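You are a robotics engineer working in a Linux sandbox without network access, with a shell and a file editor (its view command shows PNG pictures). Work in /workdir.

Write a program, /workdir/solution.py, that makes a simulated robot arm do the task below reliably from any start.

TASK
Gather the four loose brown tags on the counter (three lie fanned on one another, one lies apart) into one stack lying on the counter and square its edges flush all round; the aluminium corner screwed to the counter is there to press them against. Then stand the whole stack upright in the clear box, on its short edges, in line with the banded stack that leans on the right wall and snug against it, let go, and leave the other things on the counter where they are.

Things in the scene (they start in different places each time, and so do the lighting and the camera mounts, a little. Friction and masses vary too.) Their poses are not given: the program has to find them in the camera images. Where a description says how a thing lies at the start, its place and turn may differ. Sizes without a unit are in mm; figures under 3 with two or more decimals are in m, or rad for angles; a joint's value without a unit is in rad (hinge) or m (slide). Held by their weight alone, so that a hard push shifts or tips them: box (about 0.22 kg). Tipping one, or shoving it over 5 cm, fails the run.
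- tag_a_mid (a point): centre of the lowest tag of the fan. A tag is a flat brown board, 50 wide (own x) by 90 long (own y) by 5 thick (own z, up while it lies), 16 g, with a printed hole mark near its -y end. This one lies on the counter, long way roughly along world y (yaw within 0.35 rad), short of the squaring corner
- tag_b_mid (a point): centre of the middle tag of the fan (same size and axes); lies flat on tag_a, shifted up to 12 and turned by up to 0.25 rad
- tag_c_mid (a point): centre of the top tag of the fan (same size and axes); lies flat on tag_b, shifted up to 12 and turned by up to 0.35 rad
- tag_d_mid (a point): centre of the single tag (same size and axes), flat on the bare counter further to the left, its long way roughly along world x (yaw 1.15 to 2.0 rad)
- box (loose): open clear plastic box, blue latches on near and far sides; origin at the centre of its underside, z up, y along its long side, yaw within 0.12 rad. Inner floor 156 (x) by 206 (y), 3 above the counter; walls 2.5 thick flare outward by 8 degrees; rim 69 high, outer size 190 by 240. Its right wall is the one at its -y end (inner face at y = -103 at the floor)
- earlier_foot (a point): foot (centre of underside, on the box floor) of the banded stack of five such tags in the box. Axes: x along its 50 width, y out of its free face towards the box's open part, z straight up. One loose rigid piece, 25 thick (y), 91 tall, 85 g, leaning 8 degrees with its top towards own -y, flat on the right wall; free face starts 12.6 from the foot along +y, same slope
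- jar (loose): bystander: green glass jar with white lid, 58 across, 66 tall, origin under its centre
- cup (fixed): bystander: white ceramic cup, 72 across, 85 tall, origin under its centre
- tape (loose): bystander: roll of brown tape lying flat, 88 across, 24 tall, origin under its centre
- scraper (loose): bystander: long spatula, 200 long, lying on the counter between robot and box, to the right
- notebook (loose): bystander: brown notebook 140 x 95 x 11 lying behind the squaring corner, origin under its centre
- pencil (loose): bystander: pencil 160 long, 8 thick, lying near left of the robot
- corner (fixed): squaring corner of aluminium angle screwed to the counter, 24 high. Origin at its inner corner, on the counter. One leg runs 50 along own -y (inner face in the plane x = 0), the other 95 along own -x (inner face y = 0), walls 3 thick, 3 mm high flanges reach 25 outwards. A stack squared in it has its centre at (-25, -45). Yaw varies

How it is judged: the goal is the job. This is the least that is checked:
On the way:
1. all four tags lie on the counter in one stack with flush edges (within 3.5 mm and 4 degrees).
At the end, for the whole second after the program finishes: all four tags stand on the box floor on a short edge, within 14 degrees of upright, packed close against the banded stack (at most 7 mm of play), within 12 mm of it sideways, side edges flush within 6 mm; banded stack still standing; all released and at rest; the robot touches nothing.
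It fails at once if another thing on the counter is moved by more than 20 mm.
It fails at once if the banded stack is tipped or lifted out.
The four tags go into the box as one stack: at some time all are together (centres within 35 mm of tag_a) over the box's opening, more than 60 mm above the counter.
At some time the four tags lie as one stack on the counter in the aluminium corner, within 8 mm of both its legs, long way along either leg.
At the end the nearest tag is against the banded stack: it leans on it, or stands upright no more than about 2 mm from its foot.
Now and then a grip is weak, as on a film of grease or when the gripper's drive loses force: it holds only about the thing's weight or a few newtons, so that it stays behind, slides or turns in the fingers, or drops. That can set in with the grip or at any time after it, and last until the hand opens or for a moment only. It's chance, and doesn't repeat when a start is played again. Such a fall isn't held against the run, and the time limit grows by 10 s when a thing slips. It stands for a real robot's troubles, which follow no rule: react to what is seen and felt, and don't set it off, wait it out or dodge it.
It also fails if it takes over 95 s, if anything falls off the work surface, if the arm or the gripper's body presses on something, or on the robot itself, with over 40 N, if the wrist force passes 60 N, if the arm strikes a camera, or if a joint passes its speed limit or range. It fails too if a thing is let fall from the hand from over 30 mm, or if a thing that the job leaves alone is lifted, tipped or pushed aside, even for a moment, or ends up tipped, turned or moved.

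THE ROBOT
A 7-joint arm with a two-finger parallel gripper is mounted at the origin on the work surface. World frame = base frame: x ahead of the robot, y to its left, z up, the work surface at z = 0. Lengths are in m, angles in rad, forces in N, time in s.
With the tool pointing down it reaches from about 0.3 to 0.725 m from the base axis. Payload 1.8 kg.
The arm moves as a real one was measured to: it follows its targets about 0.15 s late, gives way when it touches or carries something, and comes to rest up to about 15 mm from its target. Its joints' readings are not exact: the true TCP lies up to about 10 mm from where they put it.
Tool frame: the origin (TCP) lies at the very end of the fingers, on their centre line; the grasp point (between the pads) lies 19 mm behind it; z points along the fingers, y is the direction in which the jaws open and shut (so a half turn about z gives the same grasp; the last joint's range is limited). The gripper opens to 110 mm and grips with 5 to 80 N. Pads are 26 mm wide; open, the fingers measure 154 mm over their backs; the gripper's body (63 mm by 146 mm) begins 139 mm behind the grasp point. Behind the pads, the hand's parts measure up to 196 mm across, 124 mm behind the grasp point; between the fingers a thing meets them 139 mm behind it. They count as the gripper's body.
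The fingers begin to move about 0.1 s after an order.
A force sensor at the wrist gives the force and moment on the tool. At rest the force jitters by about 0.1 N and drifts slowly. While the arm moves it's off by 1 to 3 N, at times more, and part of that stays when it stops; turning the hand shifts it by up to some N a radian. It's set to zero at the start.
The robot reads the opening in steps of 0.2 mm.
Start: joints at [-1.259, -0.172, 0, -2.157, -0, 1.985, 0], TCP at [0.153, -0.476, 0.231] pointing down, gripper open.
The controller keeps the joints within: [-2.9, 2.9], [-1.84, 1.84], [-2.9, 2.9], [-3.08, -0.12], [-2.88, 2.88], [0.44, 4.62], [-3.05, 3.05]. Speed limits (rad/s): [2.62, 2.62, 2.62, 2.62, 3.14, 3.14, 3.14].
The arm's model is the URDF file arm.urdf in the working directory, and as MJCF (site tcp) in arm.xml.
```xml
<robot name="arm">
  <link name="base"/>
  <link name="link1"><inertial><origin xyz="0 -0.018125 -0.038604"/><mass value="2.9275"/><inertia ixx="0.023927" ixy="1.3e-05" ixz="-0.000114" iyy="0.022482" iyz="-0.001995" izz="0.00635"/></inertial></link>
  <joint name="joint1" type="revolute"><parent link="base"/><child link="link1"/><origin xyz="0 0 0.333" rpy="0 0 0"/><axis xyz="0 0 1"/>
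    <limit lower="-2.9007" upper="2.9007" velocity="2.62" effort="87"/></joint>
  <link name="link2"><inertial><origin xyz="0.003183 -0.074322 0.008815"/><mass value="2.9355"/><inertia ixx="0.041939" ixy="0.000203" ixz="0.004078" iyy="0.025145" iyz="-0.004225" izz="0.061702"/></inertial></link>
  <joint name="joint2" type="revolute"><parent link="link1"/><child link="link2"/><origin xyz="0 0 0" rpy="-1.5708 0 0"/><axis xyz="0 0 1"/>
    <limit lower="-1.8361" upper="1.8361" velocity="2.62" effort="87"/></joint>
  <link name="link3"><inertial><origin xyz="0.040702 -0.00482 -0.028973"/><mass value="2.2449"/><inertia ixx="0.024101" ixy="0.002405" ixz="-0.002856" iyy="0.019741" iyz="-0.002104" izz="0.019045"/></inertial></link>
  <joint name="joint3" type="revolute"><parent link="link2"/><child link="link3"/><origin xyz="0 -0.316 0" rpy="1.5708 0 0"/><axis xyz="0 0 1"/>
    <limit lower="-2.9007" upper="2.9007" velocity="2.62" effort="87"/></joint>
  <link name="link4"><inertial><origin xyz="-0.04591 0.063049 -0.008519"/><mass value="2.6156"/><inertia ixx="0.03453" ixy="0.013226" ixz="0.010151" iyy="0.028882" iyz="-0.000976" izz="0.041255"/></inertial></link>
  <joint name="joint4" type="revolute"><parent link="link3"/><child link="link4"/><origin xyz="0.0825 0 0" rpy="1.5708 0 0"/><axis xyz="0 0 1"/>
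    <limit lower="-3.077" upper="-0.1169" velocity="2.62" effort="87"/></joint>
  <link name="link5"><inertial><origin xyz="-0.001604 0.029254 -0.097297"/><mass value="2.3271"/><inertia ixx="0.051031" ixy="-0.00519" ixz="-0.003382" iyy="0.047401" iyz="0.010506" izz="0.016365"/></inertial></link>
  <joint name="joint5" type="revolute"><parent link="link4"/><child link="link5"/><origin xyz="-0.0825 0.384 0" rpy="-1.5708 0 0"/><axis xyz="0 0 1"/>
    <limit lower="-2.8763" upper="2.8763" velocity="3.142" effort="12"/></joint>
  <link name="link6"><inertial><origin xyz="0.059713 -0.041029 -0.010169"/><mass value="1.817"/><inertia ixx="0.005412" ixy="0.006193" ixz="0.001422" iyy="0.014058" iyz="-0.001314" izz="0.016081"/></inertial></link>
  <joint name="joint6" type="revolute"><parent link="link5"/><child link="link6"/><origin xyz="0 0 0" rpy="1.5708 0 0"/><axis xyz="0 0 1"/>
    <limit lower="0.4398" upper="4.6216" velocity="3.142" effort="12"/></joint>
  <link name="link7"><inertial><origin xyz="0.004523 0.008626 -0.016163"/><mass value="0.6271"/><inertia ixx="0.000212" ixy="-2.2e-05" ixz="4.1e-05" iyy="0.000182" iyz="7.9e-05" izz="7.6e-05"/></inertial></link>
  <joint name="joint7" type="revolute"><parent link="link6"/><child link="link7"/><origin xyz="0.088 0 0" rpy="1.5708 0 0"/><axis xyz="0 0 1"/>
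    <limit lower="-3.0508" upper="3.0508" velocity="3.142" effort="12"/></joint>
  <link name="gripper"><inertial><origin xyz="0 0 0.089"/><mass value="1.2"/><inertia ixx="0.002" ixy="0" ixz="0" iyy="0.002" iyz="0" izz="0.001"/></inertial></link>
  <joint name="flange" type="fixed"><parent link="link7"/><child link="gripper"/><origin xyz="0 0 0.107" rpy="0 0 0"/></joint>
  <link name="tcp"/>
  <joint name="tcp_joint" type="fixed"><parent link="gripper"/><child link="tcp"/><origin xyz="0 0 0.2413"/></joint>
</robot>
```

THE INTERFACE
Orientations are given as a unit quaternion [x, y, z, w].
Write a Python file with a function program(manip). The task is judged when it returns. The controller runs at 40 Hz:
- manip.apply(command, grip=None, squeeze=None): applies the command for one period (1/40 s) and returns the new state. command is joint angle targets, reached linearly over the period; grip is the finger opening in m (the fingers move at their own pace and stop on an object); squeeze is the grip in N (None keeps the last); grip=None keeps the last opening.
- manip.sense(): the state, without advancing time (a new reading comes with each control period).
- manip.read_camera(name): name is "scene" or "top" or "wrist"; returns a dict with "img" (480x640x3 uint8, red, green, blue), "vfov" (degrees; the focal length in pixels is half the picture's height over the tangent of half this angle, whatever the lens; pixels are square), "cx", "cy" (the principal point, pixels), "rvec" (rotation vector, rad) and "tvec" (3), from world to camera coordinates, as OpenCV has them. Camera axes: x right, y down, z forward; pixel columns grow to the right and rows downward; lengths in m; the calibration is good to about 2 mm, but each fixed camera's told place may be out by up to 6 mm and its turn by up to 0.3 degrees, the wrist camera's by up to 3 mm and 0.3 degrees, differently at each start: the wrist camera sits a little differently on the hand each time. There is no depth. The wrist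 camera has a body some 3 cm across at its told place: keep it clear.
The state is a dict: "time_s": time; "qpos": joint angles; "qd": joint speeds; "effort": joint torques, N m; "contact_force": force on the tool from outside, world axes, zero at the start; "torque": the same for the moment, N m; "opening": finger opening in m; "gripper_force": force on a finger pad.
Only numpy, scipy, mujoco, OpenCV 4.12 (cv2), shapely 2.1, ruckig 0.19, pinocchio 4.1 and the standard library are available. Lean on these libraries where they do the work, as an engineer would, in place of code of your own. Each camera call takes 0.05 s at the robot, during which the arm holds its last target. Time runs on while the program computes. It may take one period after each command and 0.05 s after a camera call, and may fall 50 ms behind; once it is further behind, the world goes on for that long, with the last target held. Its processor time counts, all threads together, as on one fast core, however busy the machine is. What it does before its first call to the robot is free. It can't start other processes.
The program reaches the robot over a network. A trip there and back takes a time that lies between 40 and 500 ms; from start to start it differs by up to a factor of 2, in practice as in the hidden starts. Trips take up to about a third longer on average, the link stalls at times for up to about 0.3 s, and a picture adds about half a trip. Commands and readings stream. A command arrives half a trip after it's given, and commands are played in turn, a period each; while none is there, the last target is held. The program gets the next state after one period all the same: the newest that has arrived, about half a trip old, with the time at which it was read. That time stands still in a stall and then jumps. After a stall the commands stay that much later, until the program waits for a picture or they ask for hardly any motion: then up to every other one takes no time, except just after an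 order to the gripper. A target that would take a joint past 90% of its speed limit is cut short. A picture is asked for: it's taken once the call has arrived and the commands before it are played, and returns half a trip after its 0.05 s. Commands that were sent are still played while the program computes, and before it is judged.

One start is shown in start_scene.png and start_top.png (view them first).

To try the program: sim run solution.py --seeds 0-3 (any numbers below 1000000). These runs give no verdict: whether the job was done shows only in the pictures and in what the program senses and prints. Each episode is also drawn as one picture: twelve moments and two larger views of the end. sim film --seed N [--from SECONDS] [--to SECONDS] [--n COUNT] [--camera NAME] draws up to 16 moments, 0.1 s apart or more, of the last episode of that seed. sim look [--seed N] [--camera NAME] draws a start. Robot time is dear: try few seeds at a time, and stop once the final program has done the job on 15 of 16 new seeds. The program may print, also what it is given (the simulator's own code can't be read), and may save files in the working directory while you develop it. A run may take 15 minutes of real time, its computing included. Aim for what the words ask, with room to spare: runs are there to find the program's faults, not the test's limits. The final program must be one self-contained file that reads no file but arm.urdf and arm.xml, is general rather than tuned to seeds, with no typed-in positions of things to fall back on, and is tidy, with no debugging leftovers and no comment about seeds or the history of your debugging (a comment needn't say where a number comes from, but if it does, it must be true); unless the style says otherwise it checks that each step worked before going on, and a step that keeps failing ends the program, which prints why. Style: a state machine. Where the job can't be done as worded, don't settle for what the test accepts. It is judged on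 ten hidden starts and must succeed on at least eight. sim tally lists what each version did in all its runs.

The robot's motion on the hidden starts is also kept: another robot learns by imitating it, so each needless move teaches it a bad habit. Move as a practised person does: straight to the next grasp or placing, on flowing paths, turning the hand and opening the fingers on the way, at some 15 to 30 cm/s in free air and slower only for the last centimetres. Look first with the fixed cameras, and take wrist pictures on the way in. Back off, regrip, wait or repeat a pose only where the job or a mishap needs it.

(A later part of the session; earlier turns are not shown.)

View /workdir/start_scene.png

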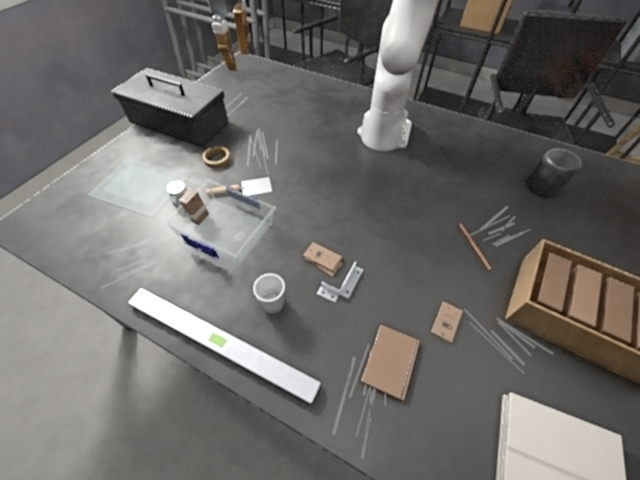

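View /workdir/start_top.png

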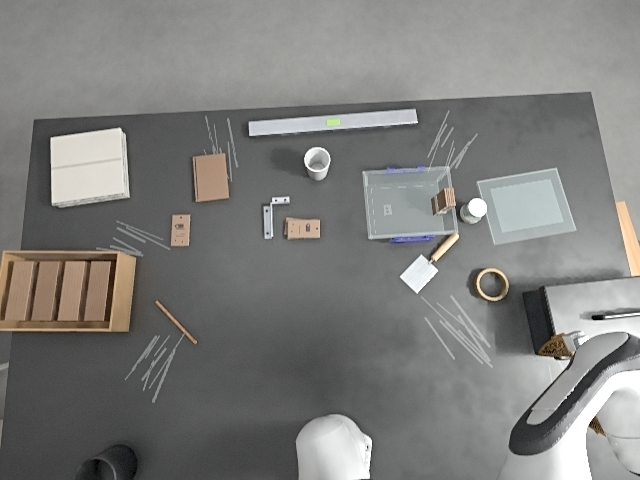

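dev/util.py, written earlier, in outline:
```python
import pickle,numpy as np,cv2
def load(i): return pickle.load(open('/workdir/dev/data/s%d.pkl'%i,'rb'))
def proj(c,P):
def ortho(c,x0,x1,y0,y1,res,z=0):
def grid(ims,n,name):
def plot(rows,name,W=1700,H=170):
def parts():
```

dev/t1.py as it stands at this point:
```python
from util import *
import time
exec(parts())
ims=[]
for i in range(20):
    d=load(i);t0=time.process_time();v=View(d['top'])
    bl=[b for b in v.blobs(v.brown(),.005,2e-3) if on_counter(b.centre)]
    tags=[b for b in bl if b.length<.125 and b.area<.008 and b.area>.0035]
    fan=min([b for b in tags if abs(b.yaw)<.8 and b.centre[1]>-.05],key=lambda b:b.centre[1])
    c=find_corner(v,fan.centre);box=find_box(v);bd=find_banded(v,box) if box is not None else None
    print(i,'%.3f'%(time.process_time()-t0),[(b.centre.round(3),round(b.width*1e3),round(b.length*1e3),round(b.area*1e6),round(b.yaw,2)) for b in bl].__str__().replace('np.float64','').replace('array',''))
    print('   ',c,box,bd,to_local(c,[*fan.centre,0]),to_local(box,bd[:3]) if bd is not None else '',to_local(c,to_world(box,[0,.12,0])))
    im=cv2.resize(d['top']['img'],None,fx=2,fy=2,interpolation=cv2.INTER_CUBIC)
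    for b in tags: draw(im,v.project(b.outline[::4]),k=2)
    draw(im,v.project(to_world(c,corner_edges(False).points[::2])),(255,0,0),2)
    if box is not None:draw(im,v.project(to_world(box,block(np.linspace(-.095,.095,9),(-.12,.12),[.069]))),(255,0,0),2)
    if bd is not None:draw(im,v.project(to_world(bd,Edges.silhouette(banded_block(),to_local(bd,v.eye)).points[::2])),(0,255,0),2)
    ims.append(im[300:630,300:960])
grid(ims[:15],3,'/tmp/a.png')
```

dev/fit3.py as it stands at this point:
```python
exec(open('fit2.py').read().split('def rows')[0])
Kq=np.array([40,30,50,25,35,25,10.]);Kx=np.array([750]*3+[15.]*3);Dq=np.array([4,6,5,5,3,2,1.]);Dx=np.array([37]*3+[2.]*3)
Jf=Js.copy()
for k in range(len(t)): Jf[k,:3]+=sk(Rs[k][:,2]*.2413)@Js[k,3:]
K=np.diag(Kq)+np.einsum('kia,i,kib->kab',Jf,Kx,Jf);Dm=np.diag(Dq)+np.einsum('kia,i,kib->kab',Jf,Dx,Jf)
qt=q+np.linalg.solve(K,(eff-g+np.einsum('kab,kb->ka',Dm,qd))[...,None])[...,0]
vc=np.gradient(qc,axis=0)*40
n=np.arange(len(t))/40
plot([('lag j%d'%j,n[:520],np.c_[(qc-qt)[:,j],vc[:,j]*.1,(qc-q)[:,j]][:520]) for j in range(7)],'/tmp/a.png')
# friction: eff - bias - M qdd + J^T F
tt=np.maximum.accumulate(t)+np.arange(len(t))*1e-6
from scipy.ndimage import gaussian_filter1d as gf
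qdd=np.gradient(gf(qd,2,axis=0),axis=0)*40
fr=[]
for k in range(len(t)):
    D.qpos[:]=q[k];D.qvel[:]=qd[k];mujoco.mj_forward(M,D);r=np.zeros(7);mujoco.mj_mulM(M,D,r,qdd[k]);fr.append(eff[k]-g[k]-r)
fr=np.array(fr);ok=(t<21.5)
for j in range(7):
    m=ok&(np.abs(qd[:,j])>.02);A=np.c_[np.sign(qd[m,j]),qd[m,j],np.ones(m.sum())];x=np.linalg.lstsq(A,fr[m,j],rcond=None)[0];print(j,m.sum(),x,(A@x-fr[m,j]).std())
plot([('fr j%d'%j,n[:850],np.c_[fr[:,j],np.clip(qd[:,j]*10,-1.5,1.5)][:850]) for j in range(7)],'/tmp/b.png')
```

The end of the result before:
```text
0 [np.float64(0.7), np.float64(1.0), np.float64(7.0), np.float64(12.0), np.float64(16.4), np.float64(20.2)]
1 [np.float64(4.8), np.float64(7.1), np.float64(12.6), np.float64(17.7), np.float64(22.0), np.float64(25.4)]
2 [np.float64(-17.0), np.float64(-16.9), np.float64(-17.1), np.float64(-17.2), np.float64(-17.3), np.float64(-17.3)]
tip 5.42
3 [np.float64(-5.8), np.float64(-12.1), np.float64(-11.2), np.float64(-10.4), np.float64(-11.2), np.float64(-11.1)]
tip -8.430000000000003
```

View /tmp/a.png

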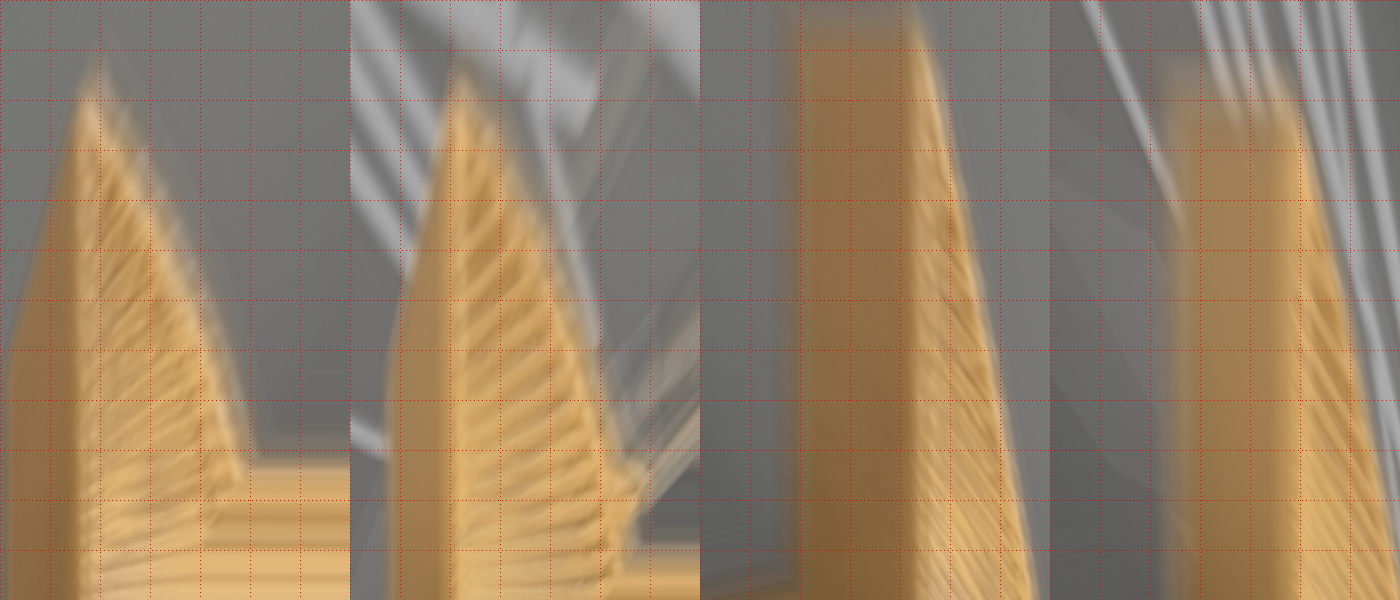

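```bash
cd /workdir/dev; cat >> parts/3_vision.py <<'E'


def finger_edges(opening):
    """The pads' tip edges and their long edges away from the camera, in the frame of the hand's pose."""
    segments = []
    for side in (-1, 1):
        x, inside = side * opening / 2, (side * (opening / 2 + 0.004), 0, 0.03)
        segments += [((x, -PAD / 2, 0), (x, PAD / 2, 0), inside), ((x, PAD / 2, 0.002), (x, PAD / 2, 0.055), inside)]
    return Edges(segments, 0.0015)


def mount_error(view, hand, opening):
    """How far the wrist camera sits from its told place, in the hand's frame, judged by the fingers it sees."""
    edges, tint = finger_edges(opening), np.minimum(view.tint, 0.4)
    passes = [(tint, 14, False), (tint, 6, False), (view.warmth, 3, False), (view.warmth, 2, False)]
    seen, support = fit_edges(view, lambda eye: edges, hand, [0.003, 0.003, 0.003, 1e-5, 1e-5], passes)
    return -to_local(hand, seen[:3]) if support > 0.5 else None
E
echo 'PAD = 0.026' >> parts/1_head.py
cat >> util.py <<'E'
def handpose(q):
    import mujoco
    M=mujoco.MjModel.from_xml_path('/workdir/arm.xml');D=mujoco.MjData(M);D.qpos[:]=q;mujoco.mj_kinematics(M,D)
    p=D.site_xpos[0];a=D.site_xmat[0].reshape(3,3);yaw=np.arctan2(-a[1,1],-a[0,1]);c,s=np.cos(yaw),np.sin(yaw)
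    return np.array([*p,yaw,np.arctan2(-s*a[0,2]+c*a[1,2],-a[2,2])]),a.copy()
E
python - <<'E'
from util import *
exec(parts())
for i in range(20):
    d=load(i);v=View(d['wrist']);h,_=handpose(d['s']['qpos']);e=mount_error(v,h,d['s']['opening']);print(i,None if e is None else e*1e3)
log,pics=pickle.load(open('data/ex1.pkl','rb'))
for c in pics:
    v=View(c);h,a=handpose(c['s']['qpos'])
    # remove roll so that the hand pose is exact
    T=tool_axes(*h[3:])@a.T;v.eye=h[:3]+T@(v.eye-h[:3]);v.axes=v.axes@T.T
    e=mount_error(v,h,c['s']['opening']);print(c['s']['opening'],None if e is None else e*1e3,to_local(h,v.eye))
E
```

```text
0 [-1.0337 -1.8343 -0.2657]
1 [-4.0452 -0.9308 -2.4758]
2 [-1.3011 -2.1386 -0.914 ]
3 [-1.9164 -0.1606 -2.1422]
4 [-1.8253  0.3418  1.3583]
5 [-1.2508  1.744  -0.6195]
6 [-0.865  -0.4171 -1.957 ]
7 [-2.4497 -0.4189 -1.1428]
8 [-2.7195 -0.9643 -1.5134]
9 [-0.4153  0.0188 -1.443 ]
10 [-3.6955 -1.81    1.274 ]
11 [-0.8267 -2.7285 -0.9001]
12 [-2.0548  0.5209 -2.5755]
13 [-0.0197 -0.0833 -2.0696]
14 [-1.1842 -1.5877 -1.177 ]
15 [-4.5496 -0.2355 -2.9216]
16 [-2.1188 -2.0386 -2.3501]
17 [-2.2372  1.4889 -2.7872]
18 [-1.3732 -2.0502 -2.6228]
19 [-3.6417 -0.883  -1.1057]
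0.059984 [-1.1007 -1.9192 -1.7002] [ 0.0074 -0.0796  0.2217]
0.110025 [-1.018  -1.2466 -0.5087] [ 0.0074 -0.0796  0.2217]
0.110025 [-1.2448 -1.9229 -1.2778] [ 0.0074 -0.0796  0.2217]
0.080033 [-1.0761 -2.7646  0.0936] [ 0.0074 -0.0796  0.2217]
0.029992 [-1.0739 -2.9972  1.0525] [ 0.0074 -0.0796  0.2217]
0.029992 [-0.9904 -3.3738  0.5681] [ 0.0074 -0.0796  0.2217]
0.080033 [-0.9308 -2.3049  1.0763] [ 0.0074 -0.0794  0.2215]
```

```bash
cd /workdir/dev; cat > parts/4_task.py <<'E'


# ---------------------------------------------------------------- the job

GRIP_TILT = np.radians(30)
UP = np.array([0, 0, 1.0, 0, 0])


class Stop(Exception):
    """The job can't go on."""


def at(frame, x, y, z, tilt=0.0):
    """The hand pose at a point of a level frame, turned with it."""
    return np.array([*to_world(frame, [x, y, z]), frame[3], tilt])


class Job:
    def __init__(self, manip):
        self.manip, self.arm = manip, Arm(manip)

    def wrist_view(self):
        self.arm.hold(0.1)
        view = View(self.manip.read_camera("wrist"))
        self.arm.state = self.manip.sense()
        view.hand = hand = self.arm.measured()
        view.eye = view.eye + turn(*hand[3:]) @ self.mount
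        half = self.arm.state["opening"] / 2
        for side in (-1, 1):
            profile = [(0, 0), (0.002, 0), (0.016, 0.03), (0.026, 0.055), (0.034, 0.09), (0.034, 0.13), (0, 0.13)]
            view.hide(to_world(hand, [(side * (half + t), y, z) for t, z in profile for y in (-PAD / 2, PAD / 2)]))
        return view

    def touch(self, legs, goal, direction, limit=3.5, early=0.004, late=0.008, speed=0.02):
        arm, way = self.arm, np.r_[direction, 0, 0]
        base = []

        def felt():
            if (goal - arm.measured()) @ way > early + 0.002:
                base[:] = [arm.force(12)]
            return bool(base) and (base[0] - arm.force(2)) @ way[:3] > limit

        base.append(arm.force(8))
        last = legs[-1]
        last.pose = goal - (early + 0.003) * way
        hit = arm.follow(legs + [Leg(goal + late * way, speed, 0.4, 0.25)], felt)
        return arm.measured() if hit else None

    def clamp(self, force, patience=1.0):
        arm = self.arm
        arm.opening, arm.squeeze = 0.03, force
        widths = deque(maxlen=4)

        def settled():
            widths.append(arm.state["opening"])
            return len(widths) == 4 and np.ptp(widths) < 3e-4 and arm.state["gripper_force"] > 0.5 * force

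        arm.hold(patience, settled)
        return arm.state["opening"]

    def survey(self):
        top = View(self.manip.read_camera("top"))
        wrist = View(self.manip.read_camera("wrist"))
        self.mount = mount_error(wrist, self.arm.measured(), self.arm.state["opening"])
        tags = [b for b in top.blobs(top.brown(), 0.005, 0.0035) if b.area < 0.008 and b.centre[1] > -0.1]
        tags = [b for b in tags if on_counter(b.centre)]
        self.fan, self.tag = min(tags, key=lambda b: b.centre[1]), max(tags, key=lambda b: b.centre[1])
        self.corner = find_corner(top, self.fan.centre)
        self.box = find_box(top)
        self.banded = find_banded(top, self.box)
        self.tag = fit_brown(top, tag_block(), self.tag.pose(), [0.004, 0.004, 1e-5, 0.1, 1e-5], 3)[0]
        self.tag[3] %= np.pi
        self.fan = Blob(top.on_plane(top.project(self.fan.outline), 0.010)).pose()
        return self.pick

    def pick(self):
        arm = self.arm
        arm.follow([Leg(self.tag + 0.14 * UP, grip=0.066), Leg(self.tag + 0.055 * UP, 0.15, 0.85)])
        view = self.wrist_view()
        tag, support = fit_brown(view, tag_block(), self.tag, [0.01, 0.01, 0.005, 0.1, 1e-5], 26)
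        print("tag", self.tag, tag, support)
        shift = (tag - self.tag) * [1, 1, 1, 0, 0]
        self.fan, self.corner = self.fan + shift, self.corner + shift
        hit = self.touch([Leg(tag, 0.12)], tag, [0, 0, -1])
        print("hit", hit)
        self.fan[2] = self.corner[2] = hit[2]
        arm.opening, arm.squeeze = 0.03, 15
        arm.follow([Leg(np.r_[tag[:2], hit[2], tag[3:]], ramp=0.1)])
        print("width", self.clamp(15))
        return self.stack

    def stack(self):
        arm = self.arm
        spot = self.fan + 0.015 * UP
        spot[3] = (self.fan[3] + self.corner[3]) / 2
        hit = self.touch([Leg(arm.pose + 0.055 * UP, 0.15), Leg(spot + 0.04 * UP, overlap=0.4), Leg(spot, 0.1, 0.4)], spot, [0, 0, -1], 2.5)
        print("hit", hit)
        spot[2] = hit[2]
        arm.follow([Leg(spot + 0.001 * UP, grip=0.11)])
        arm.hold(0.2)
        view = self.wrist_view()
        passes = [(view.light, reach, False) for reach in (14, 7, 3, 2)]
        corner, support = fit_edges(view, lambda eye: corner_edges(), self.corner, [0.004, 0.004, 0.001, 0.03, 1e-5], passes)
        print("corner", self.corner, corner, support)
        self.corner = corner
        return self.gather

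    def gather(self):
        arm = self.arm
        local = to_local(self.corner, self.fan[:3])
        spot = at(self.corner, local[0], local[1] - 0.005, 0)
        hit = self.touch([Leg(spot, 0.05)], spot, [0, 0, -1])
        print("hit", hit)
        self.corner[2] = spot[2] = hit[2]
        arm.follow([Leg(spot + 0.0015 * UP, ramp=0.12)])
        print("width", self.clamp(40, 2))
        arm.hold(1.0)
        print("width", arm.state["opening"])
        self.wrist_view()
        arm.follow([Leg(at(self.corner, -0.0255, -0.069, 0.0015), 0.06)])
        self.wrist_view()
        return self.square

    def square(self):
        arm, c = self.arm, self.corner
        arm.opening = 0.064
        arm.hold(0.2)
        arm.follow([Leg(at(c, -0.025, -0.141, 0.002), 0.12)])
        arm.opening = 0.028
        arm.hold(0.15)
        goal = at(c, -0.025, -TAG_L - PAD / 2, 0.0015)
        hit = self.touch([Leg(goal, 0.05)], goal, turn(c[3])[:, 1], 4, late=0.014)
        print("push", to_local(c, hit[:3]))
        arm.follow([Leg(at(c, -0.025, -0.112, 0.008), 0.1)])
        self.wrist_view()
        arm.follow([Leg(at(c, -0.025, -0.09, 0.04, GRIP_TILT), 0.15, grip=0.066)])
        return self.grasp

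    def grasp(self):
        arm, c = self.arm, self.corner
        view = self.wrist_view()
        stack, support = fit_brown(view, tag_block(4), at(c, -0.025, -0.045, 0), [0.003, 0.003, 0.001, 0.03, 1e-5], 8)
        print("stack", to_local(c, stack[:3]), stack[3] - c[3], support)
        low = PAD / 2 * np.sin(GRIP_TILT)
        goal = at(stack, 0, -0.021, low, GRIP_TILT)
        hit = self.touch([Leg(goal, 0.1)], goal, [0, 0, -1])
        print("hit", hit, goal)
        goal[2] = hit[2]
        stack[2] = hit[2] - low
        arm.follow([Leg(goal + 0.0005 * UP, ramp=0.12)])
        print("width", self.clamp(50))
        self.held = to_local(arm.measured(), stack[:3])
        self.wrist_view()
        return self.carry

    def standing(self, gap, lift):
        """The hand pose that stands the held stack in front of the banded one."""
        tilt = LEAN - np.pi / 2
        edge = to_world(self.banded, [0, BANDED_T / 2 + gap - lift * np.tan(LEAN), lift])
        centre = edge - turn(self.banded[3], tilt) @ [0, TAG_L / 2, 0]
        hand = np.array([0, 0, 0, self.banded[3], tilt + GRIP_TILT])
        hand[:3] = centre - turn(*hand[3:]) @ self.held
        return hand

    def carry(self):
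        arm = self.arm
        over = self.standing(0.045, 0.10)
        lift = arm.pose + 0.13 * UP
        lift[:2] -= turn(self.corner[3])[:2, :2] @ [0.004, 0.004]
        arm.follow([Leg(lift, 0.2), Leg(over, overlap=0.65), Leg(self.standing(0.03, 0.022), 0.15, 0.55)])
        return self.stand

    def stand(self):
        arm = self.arm
        view = self.wrist_view()
        top = banded_block()
        top[:, 2] = np.maximum(top[:, 2], 0)
        banded, support = fit_brown(view, top, self.banded, [0.01, 0.01, 0.005, 0.03, 1e-5], 20)
        print("banded", self.banded, banded, support)
        self.banded = banded
        arm.follow([Leg(self.standing(0.012, 0.01), 0.08)])
        self.wrist_view()
        goal = self.standing(0.006, 0)
        hit = self.touch([Leg(goal, 0.05)], goal, [0, 0, -1], 2.5)
        print("hit", hit, goal)
        goal[2] = hit[2]
        arm.follow([Leg(goal, ramp=0.12)])
        self.wrist_view()
        arm.opening = 0.07
        arm.hold(0.4)
        arm.follow([Leg(arm.pose + [0, 0.04, 0.06, 0, 0], 0.15)])
        self.wrist_view()


def program(manip):
    state = Job(manip).survey
    try:
        while state:
            state = state()
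    except Stop as why:
        print("Stopped:", why)
E
cat > wrap.txt <<'E'


import pickle as _pk, traceback as _tb, builtins as _bi, time as _tm
np.set_printoptions(precision=4,suppress=True,linewidth=170)
_prog=program
class _Rec:
    def __init__(s,m): s.m=m;s.log=[];s.pics=[];s.t=0
    def apply(s,q,grip=None,squeeze=None):
        r=s.m.apply(q,grip=grip,squeeze=squeeze);s.log.append((np.array(q),r,grip,_ref[0]));s.t=r['time_s'];return r
    def sense(s): return s.m.sense()
    def read_camera(s,n):
        c=s.m.read_camera(n);d=dict(c);d['s']=s.m.sense();d['k']=len(s.log);d['name']=n;s.pics.append(d);return c
_ref=[None];_st=Arm.step
def _step(self,pose): _ref[0]=np.array(pose);_st(self,pose)
Arm.step=_step
def program(manip):
    r=_Rec(manip)
    globals()['print']=lambda *a:_bi.print('%5.1f'%r.t,*a)
    try: _prog(r)
    except Exception: _bi.print(_tb.format_exc())
    name='dev/data/run_%d.pkl'%(abs(hash(r.pics[0]['tvec'].tobytes()))%10**8)
    _pk.dump((r.log,r.pics),open(name,'wb'));_bi.print('SAVED',name)
E
cat > run.sh <<'E'
#!/bin/bash
cd /workdir; cat dev/parts/*.py > solution.py; cat solution.py dev/wrap.txt $2 > dev/try.py
sim run dev/try.py --seeds $1 > dev/last.log 2>&1
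python - <<'P'
import re,os
seed=None
for l in open('dev/last.log'):
    m=re.match(r'seed (\d+):',l)
    if m: seed=m[1]
    m=re.search(r'SAVED (\S+)',l)
    if m: os.rename(m[1],'dev/data/r%s.pkl'%seed)
    else: print(l.rstrip().replace('peaks (forces smoothed over 0.04 s; joint_speed as a share of its limit)',''))
P
E
chmod +x run.sh
cat > show.py <<'E'
import sys
from util import *
exec(parts())
import os;os.chdir('/workdir')
log,pics=pickle.load(open('dev/data/r%s.pkl'%sys.argv[1],'rb'))
ims=[]
for p in pics[2:]:
    im=p['img'].copy();cv2.putText(im,'%.1f'%p['s']['time_s'],(5,25),0,.8,(0,255,0),2);ims.append(cv2.resize(im,None,fx=.75,fy=.75,interpolation=cv2.INTER_AREA))
grid(ims,4,'/tmp/a.png')
class Fk:
    def sense(s): return log[0][1]
a=Arm(Fk());P=[]
for l in log: a.state=l[1];P.append(a.measured())
P=np.array(P);ref=np.array([l[3] for l in log]);t=np.array([l[1]['time_s'] for l in log]);F=np.array([l[1]['contact_force'] for l in log])
L=4;e=P-np.vstack([ref[:1]]*L+[ref[:-L]])
V=[]
for l in log:
    p,_=a.kinematics(l[1]['qpos']);V.append(np.linalg.norm(a.jacobian(p)[:3]@l[1]['qd']))
m=(t>=float(sys.argv[2]))&(t<=float(sys.argv[3])) if len(sys.argv)>2 else t>=0
plot([(n,t[m],np.array(y)[m]) for n,y in [('err mm',(e[:,:3]*1e3).clip(-6,6)),('ang',e[:,3:].clip(-.03,.03)),('z',np.c_[P[:,2],ref[:,2]].clip(-1,.03)*1e3),('speed',V),('F',F),('open',[l[1]['opening']*1e3 for l in log]),('gf',[l[1]['gripper_force'] for l in log])]],'/tmp/b.png')
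E
./run.sh 0; python show.py 0
```

View /tmp/a.png

View /tmp/b.png

```text
seed 0: ran (26.22 s)
  : {'wrist_N': 32.15, 'joint_speed': 0.54}
  printed:
      4.2 tag [ 0.5965  0.3246 -0.      1.4949  0.    ] [ 0.5979  0.3199  0.0024  1.5132 -0.    ] 0.96875
      5.4 hit [ 0.599   0.3205  0.0017  1.5144 -0.0023]
      5.7 width 0.047596
      5.8 hit [ 0.5991  0.3204  0.0024  1.5143 -0.0029]
      7.9 corner [ 0.5805  0.2375  0.0017  0.072  -0.    ] [0.576  0.2395 0.0018 0.1063 0.    ] 0.8556701030927835
      8.7 hit [ 0.502   0.1468  0.0018  0.1078 -0.0013]
      9.4 width 0.049552
     10.4 width 0.049552
     14.3 push [-0.0272 -0.1098  0.0015]
     15.8 stack [-0.0282 -0.0525  0.    ] -0.021468386587944685 0.41346153846153844
     17.1 hit [0.5558 0.1623 0.0032 0.0863 0.5225] [0.5553 0.1633 0.0083 0.0849 0.5236]
     17.7 width 0.047107
     21.0 banded [ 0.5949 -0.3071  0.003  -0.1183 -0.    ] [ 0.5978 -0.3114  0.0019 -0.0965 -0.    ] 0.6373626373626373
     22.6 hit [ 0.5999 -0.2956  0.0736 -0.0958 -0.9081] [ 0.6002 -0.2951  0.0692 -0.0965 -0.9076]
seed 0 drawn, picture: /workdir/pics/film_24_0.png
1 run
```

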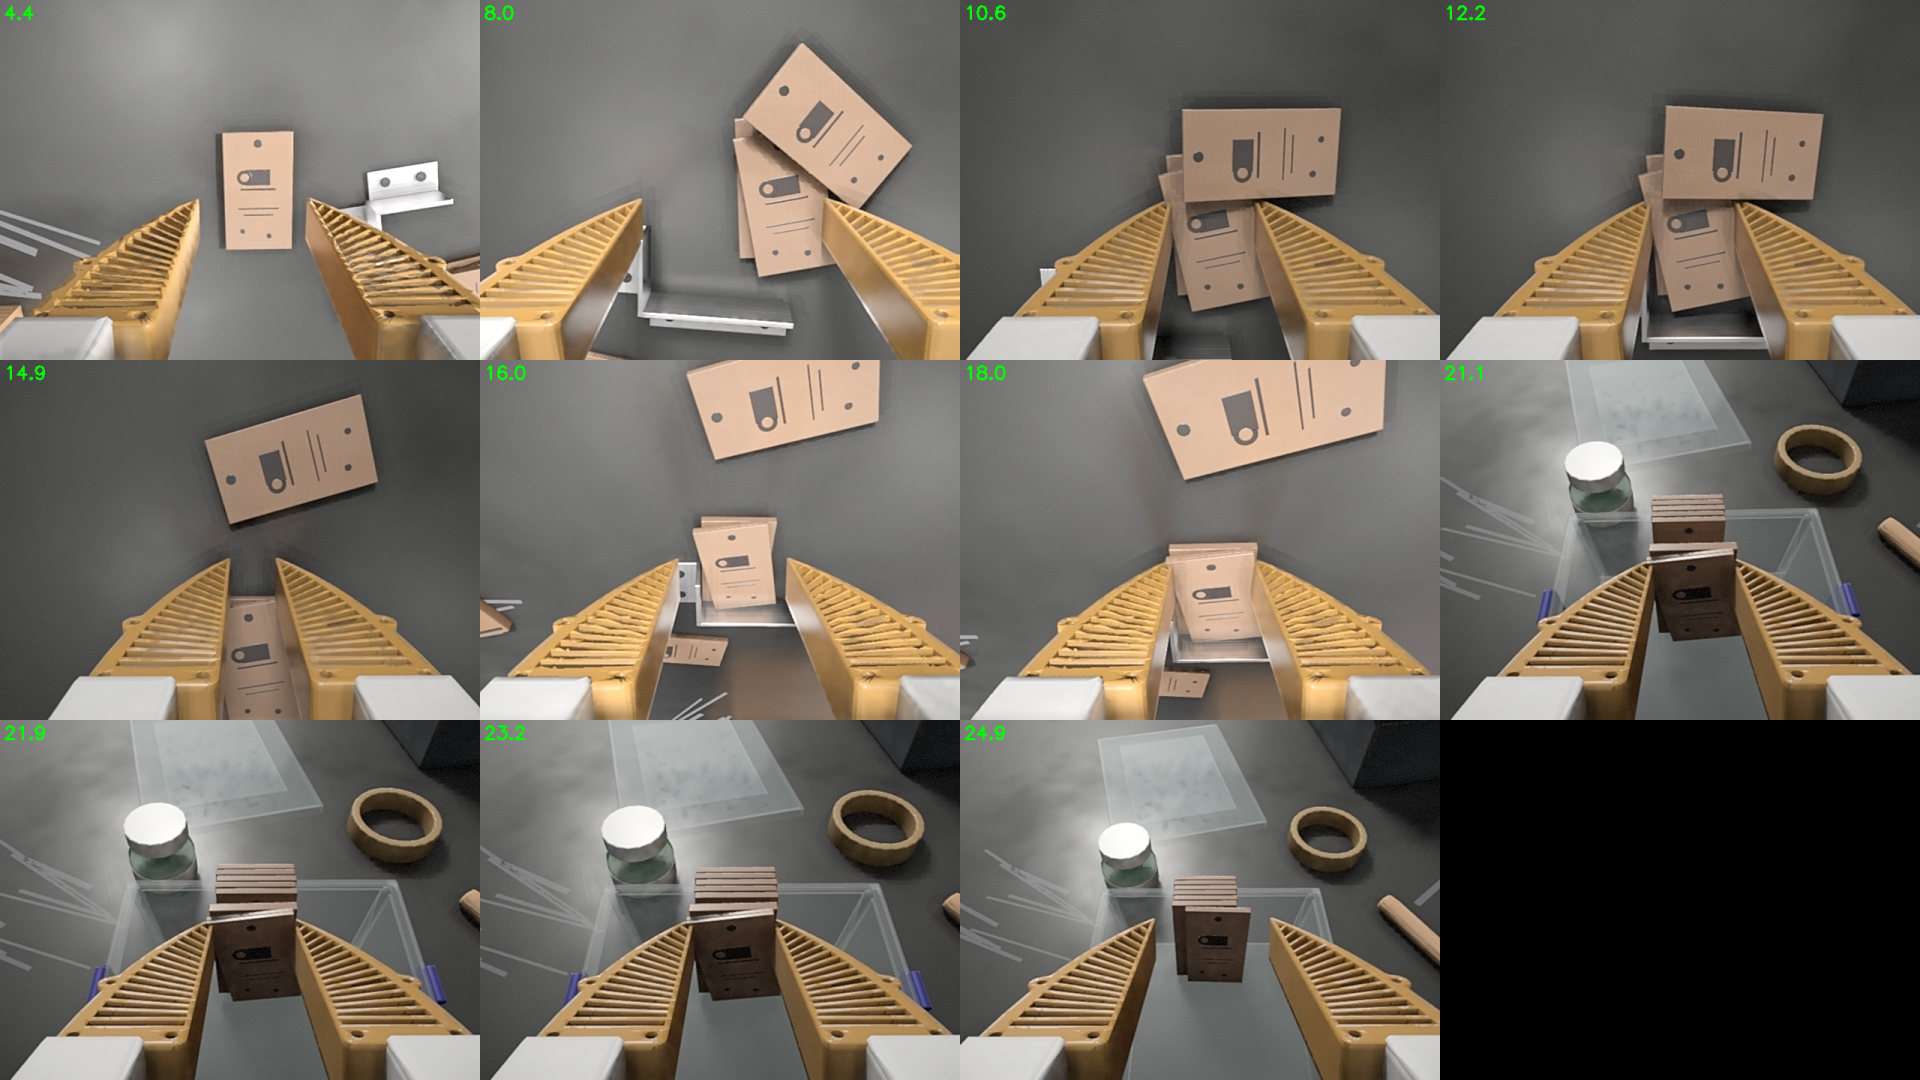

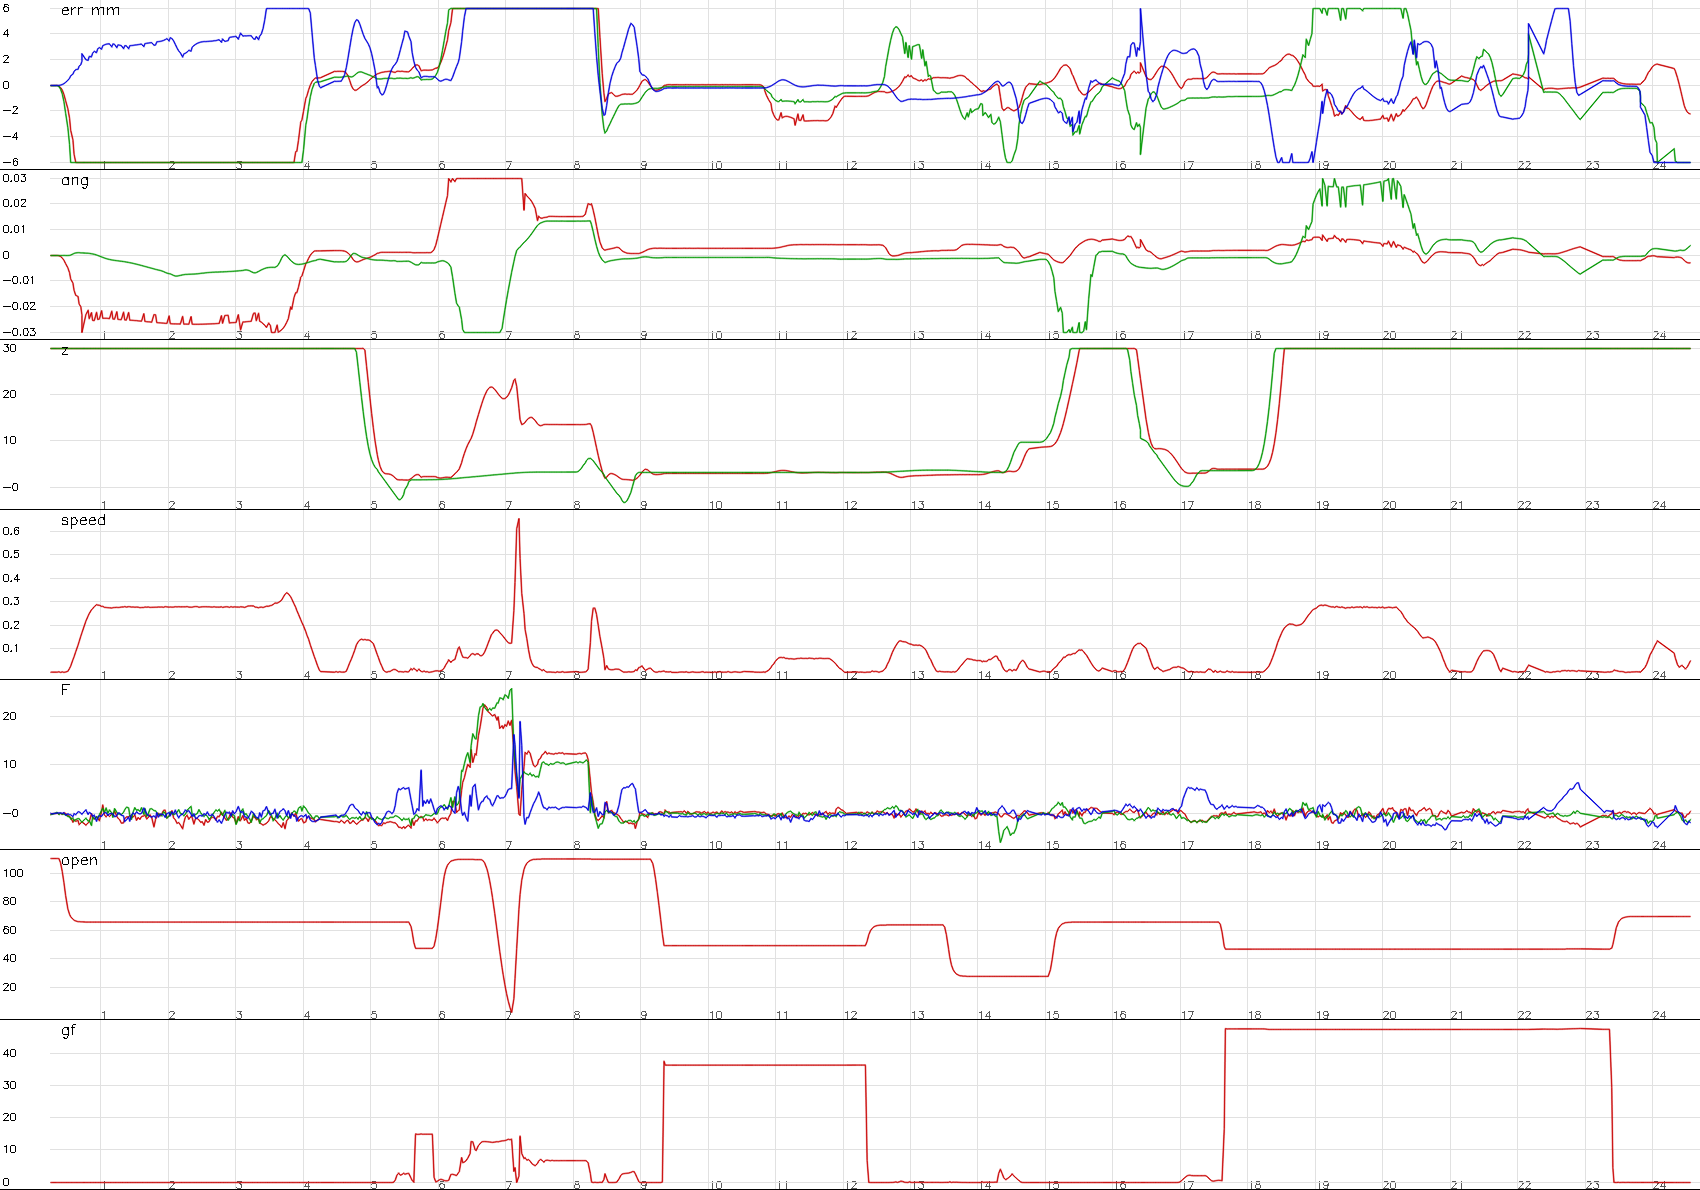

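```bash
cd /workdir/dev; cat > psim.py <<'E'
import mujoco,numpy as np,sys
from multiprocessing import Pool
np.set_printoptions(precision=3,suppress=True,linewidth=170)
def build(mw,mt,mtab,mp,tags):
    def fv(s): return ' '.join('%g %g %g'%(s*t,y,z) for t,z in((0,0),(.002,0),(.014,.03),(.022,.09),(0,.09)) for y in(-.013,.013))
    T=''.join(f'<body name="t{i}" pos="{x} {y} {.0025+.005*i}" euler="0 0 {a}"><freejoint/><geom name="t{i}" type="box" size=".025 .045 .0025" mass=".016" friction="{mt}"/></body>' for i,(x,y,a) in enumerate(tags))
    F=''.join(f'<body><joint name="f{i}" type="slide" axis="{s} 0 0" damping="15" armature=".1"/><geom type="mesh" mesh="m{i}" mass=".05" priority="2" friction="{mp}" contype="2" conaffinity="1"/></body>' for i,s in enumerate((-1,1)))
    return mujoco.MjModel.from_xml_string(f'''<mujoco><compiler angle="radian"/><option timestep=".002" cone="elliptic" impratio="10" noslip_iterations="2" integrator="implicitfast"><flag multiccd="enable"/></option>
<default><geom solref=".006 1"/></default><asset><mesh name="m0" vertex="{fv(-1)}"/><mesh name="m1" vertex="{fv(1)}"/></asset><worldbody>
<geom type="plane" size="1 1 1" priority="1" friction="{mtab}"/>
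<geom type="box" pos="-.046 .0015 .012" size=".049 .0015 .012" priority="1" friction="{mw}"/><geom type="box" pos=".0015 -.025 .012" size=".0015 .025 .012" priority="1" friction="{mw}"/>
<body name="h" pos="0 0 .0015" gravcomp="1"><joint type="slide" axis="1 0 0" damping="60" frictionloss="1"/><joint type="slide" axis="0 1 0" damping="60" frictionloss="1"/><joint type="hinge" axis="0 0 1" damping="2" armature=".03"/><inertial pos="0 0 0" mass="2" diaginertia=".01 .01 .01"/>{F}</body>{T}</worldbody>
<equality><joint joint1="f0" joint2="f1" solref=".004 1"/></equality></mujoco>''')
def rot(a): return np.array([[np.cos(a),-np.sin(a)],[np.sin(a),np.cos(a)]])
class S:
    def __init__(s,seed,mw):
        r=np.random.default_rng(seed);a=np.array([r.uniform(-.078,-.062),r.uniform(-.098,-.08),r.uniform(-.4,.4)])
        tags=[a,a+[*r.uniform(-.009,.009,2),r.uniform(-.25,.25)],a+[*r.uniform(-.009,.009,2),r.uniform(-.35,.35)]]
        d=np.mean(tags,0);d[2]*=.7;d[:2]+=r.normal(0,.0015,2);tags.append(d);s.r=r
        s.M=build(mw,r.uniform(.3,.6),r.uniform(.3,.7),r.uniform(.7,1.1),tags);s.D=mujoco.MjData(s.M);s.F=np.zeros(2);s.sq=20;s.T=0;s.err=r.normal(0,.001,2);s.fr=[]
        s.put([-.3,-.3,0,.05]);mujoco.mj_forward(s.M,s.D)
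    def put(s,p):
        s.p=np.array(p,float);s.D.qpos[:5]=[*(s.p[:2]+s.err),p[2],p[3]/2,p[3]/2];s.D.qvel[:5]=0
    def tags(s):
        q=s.D.qpos[5:].reshape(4,7);return np.c_[q[:,:2],2*np.arctan2(q[:,6],q[:,3]),q[:,2]]
    def pts(s):
        u=np.linspace(-1,1,41);e=np.r_[np.c_[u,u*0+1],np.c_[u,u*0-1],np.c_[u*0+1,u],np.c_[u*0-1,u]]*[.025,.045]
        return np.vstack([t[:2]+e@rot(t[2]).T for t in s.tags()])
    def go(s,p,v=.05,lim=None,T=None):
        p=np.array(p,float);p0=s.p.copy();T=T or max(np.linalg.norm((p-p0)*[1,1,.03,.5])/v,.05);n=int(T/.002);D=s.D
        for i in range(1,n+1):
            s.p=p0+(p-p0)*i/n;vel=(p-p0)/T
            s.F=500*(s.p[:2]+s.err-D.qpos[:2]);D.qfrc_applied[:2]=s.F+60*vel[:2]+np.sign(vel[:2]);D.qfrc_applied[2]=25*(s.p[2]-D.qpos[2])+2*vel[2]
            D.qfrc_applied[3:5]=np.clip(4000*(s.p[3]/2-D.qpos[3:5]),-s.sq,s.sq)
            mujoco.mj_step(s.M,D);s.T+=.002
        s.fr.append((s.tags(),D.qpos[:5].copy()))
    def hold(s,T): s.go(s.p,T=T)
    def score(s):
        s.put([-.3,-.3,0,.05]);s.hold(.2);t=s.tags()
        return [np.ptp(t[:,0])*1e3,np.ptp(t[:,1])*1e3,np.degrees(np.abs(t[:,2]).max()),np.abs(t[:,0]+.025).max()*1e3,np.abs(t[:,1]+.045).max()*1e3]
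def pose(A,B):
    A=np.array(A);B=np.array(B);g=np.linalg.norm(A-B);u=(A-B)/g;v=np.array([u[1],-u[0]]);c=(A+B)/2-.013*v
    return [*c,np.arctan2(u[1],u[0]),g]
def s2(s):
    P=s.pts();c=s.tags()[:,:2].mean(0);y=P[:,1].min()-.016
    s.put([c[0],y,0,.03]);s.go([c[0]+.01,-.113,0,.03])
    P=s.pts();s.put([P[:,0].min()-.016,-.033,np.pi/2,.034]);s.go([-.063+.012,-.033,np.pi/2,.034]);s.hold(.2);s.go([-.07,-.033,np.pi/2,.034])
    s.put([-.025,s.pts()[:,1].min()-.016,0,.028]);s.go([-.025,-.103+.01,0,.028]);s.hold(.2);s.go([-.025,-.11,0,.028])
def start(s,ya=.015,xb=0):
    P=s.pts();c=s.tags()[:,:2].mean(0);yA=c[1]+ya;xB=c[0]+xb
    xA=P[(P[:,1]>yA-.03)&(P[:,1]<yA+.012),0].min()-.004;yB=P[(P[:,0]>xB-.028)&(P[:,0]<xB+.008),1].min()-.004
    s.put(pose((xA,yA),(xB,yB)))
def v0(s):
    start(s);s.go(pose((-.055,-.03),(-.028,-.097)));s.go(np.add(pose((-.05,-.025),(-.025,-.09)),[.012,.012,0,0]),.03);s.hold(.2);s.go(pose((-.056,-.03),(-.03,-.097)))
def v1(s):
    start(s);s.go(pose((-.058,-.04),(-.03,-.102)));s.go(np.add(pose((-.05,-.033),(-.025,-.1)),[.012,0,0,0]),.03)
    s.go(np.add(pose((-.05,-.025),(-.025,-.09)),[.004,.016,0,0]),.03);s.hold(.2);s.go(pose((-.056,-.03),(-.03,-.097)))
def run(a):
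    f,seed,mw=a;s=S(seed,mw);f(s);return s.score()
def ev(fs,mws=(.3,.5,.7),n=40):
  with Pool(4) as p:
    for f in fs:
        for mw in mws:
            R=np.array(p.map(run,[(f,i,mw) for i in range(n)]));ok=(R[:,:2].max(1)<1.5)&(R[:,2]<1.5);ok2=(R[:,:2].max(1)<3.5)&(R[:,2]<4)
            print(f.__name__,mw,ok.mean(),ok2.mean(),np.median(R,0),np.percentile(R,90,0),np.where(~ok2)[0][:8],flush=True)
if __name__=='__main__': ev([s2,v0,v1])
E
time python psim.py
```

```text
s2 0.3 0.65 0.725 [0.19  0.03  0.033 0.224 0.029] [ 3.329  3.936 13.958  3.813  5.472] [ 2  4  7 10 11 13 21 31]
s2 0.5 0.45 0.475 [0.561 1.325 5.434 2.325 2.544] [ 3.158  4.358 18.406  7.099  6.211] [ 0  2  3  4  7 10 11 12]
s2 0.7 0.25 0.35 [2.016 1.767 9.045 4.036 3.661] [ 3.633  5.049 17.009  8.721  6.869] [ 0  1  2  3  4  7 10 11]
v0 0.3 0.05 0.175 [ 4.06   2.013 11.717  7.33   5.075] [ 7.991  3.803 27.553 17.838  9.167] [0 1 2 3 4 5 6 8]
v0 0.5 0.0 0.125 [ 4.054  2.298 12.016  8.199  5.461] [ 8.151  3.721 27.872 18.09   9.264] [0 1 2 3 4 5 6 7]
v0 0.7 0.025 0.15 [ 4.062  2.133 12.339  8.371  5.482] [ 8.293  4.079 27.524 17.928  9.348] [0 1 2 4 5 6 7 8]
v1 0.3 0.7 0.7 [0.204 0.109 0.465 0.416 0.222] [ 8.125  3.81  30.497 19.275  9.32 ] [ 4  8 12 15 16 20 22 25]
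v1 0.5 0.025 0.075 [ 4.498  2.745 14.098  9.842  6.168] [ 8.462  4.1   32.226 20.14   9.262] [0 1 2 3 4 5 6 7]
v1 0.7 0.0 0.0 [ 5.391  2.582 14.938 10.255  6.622] [ 8.935  4.476 32.778 20.394  9.376] [0 1 2 3 4 5 6 7]

real	1m1.819s
user	3m30.500s
sys	0m0.284s
```

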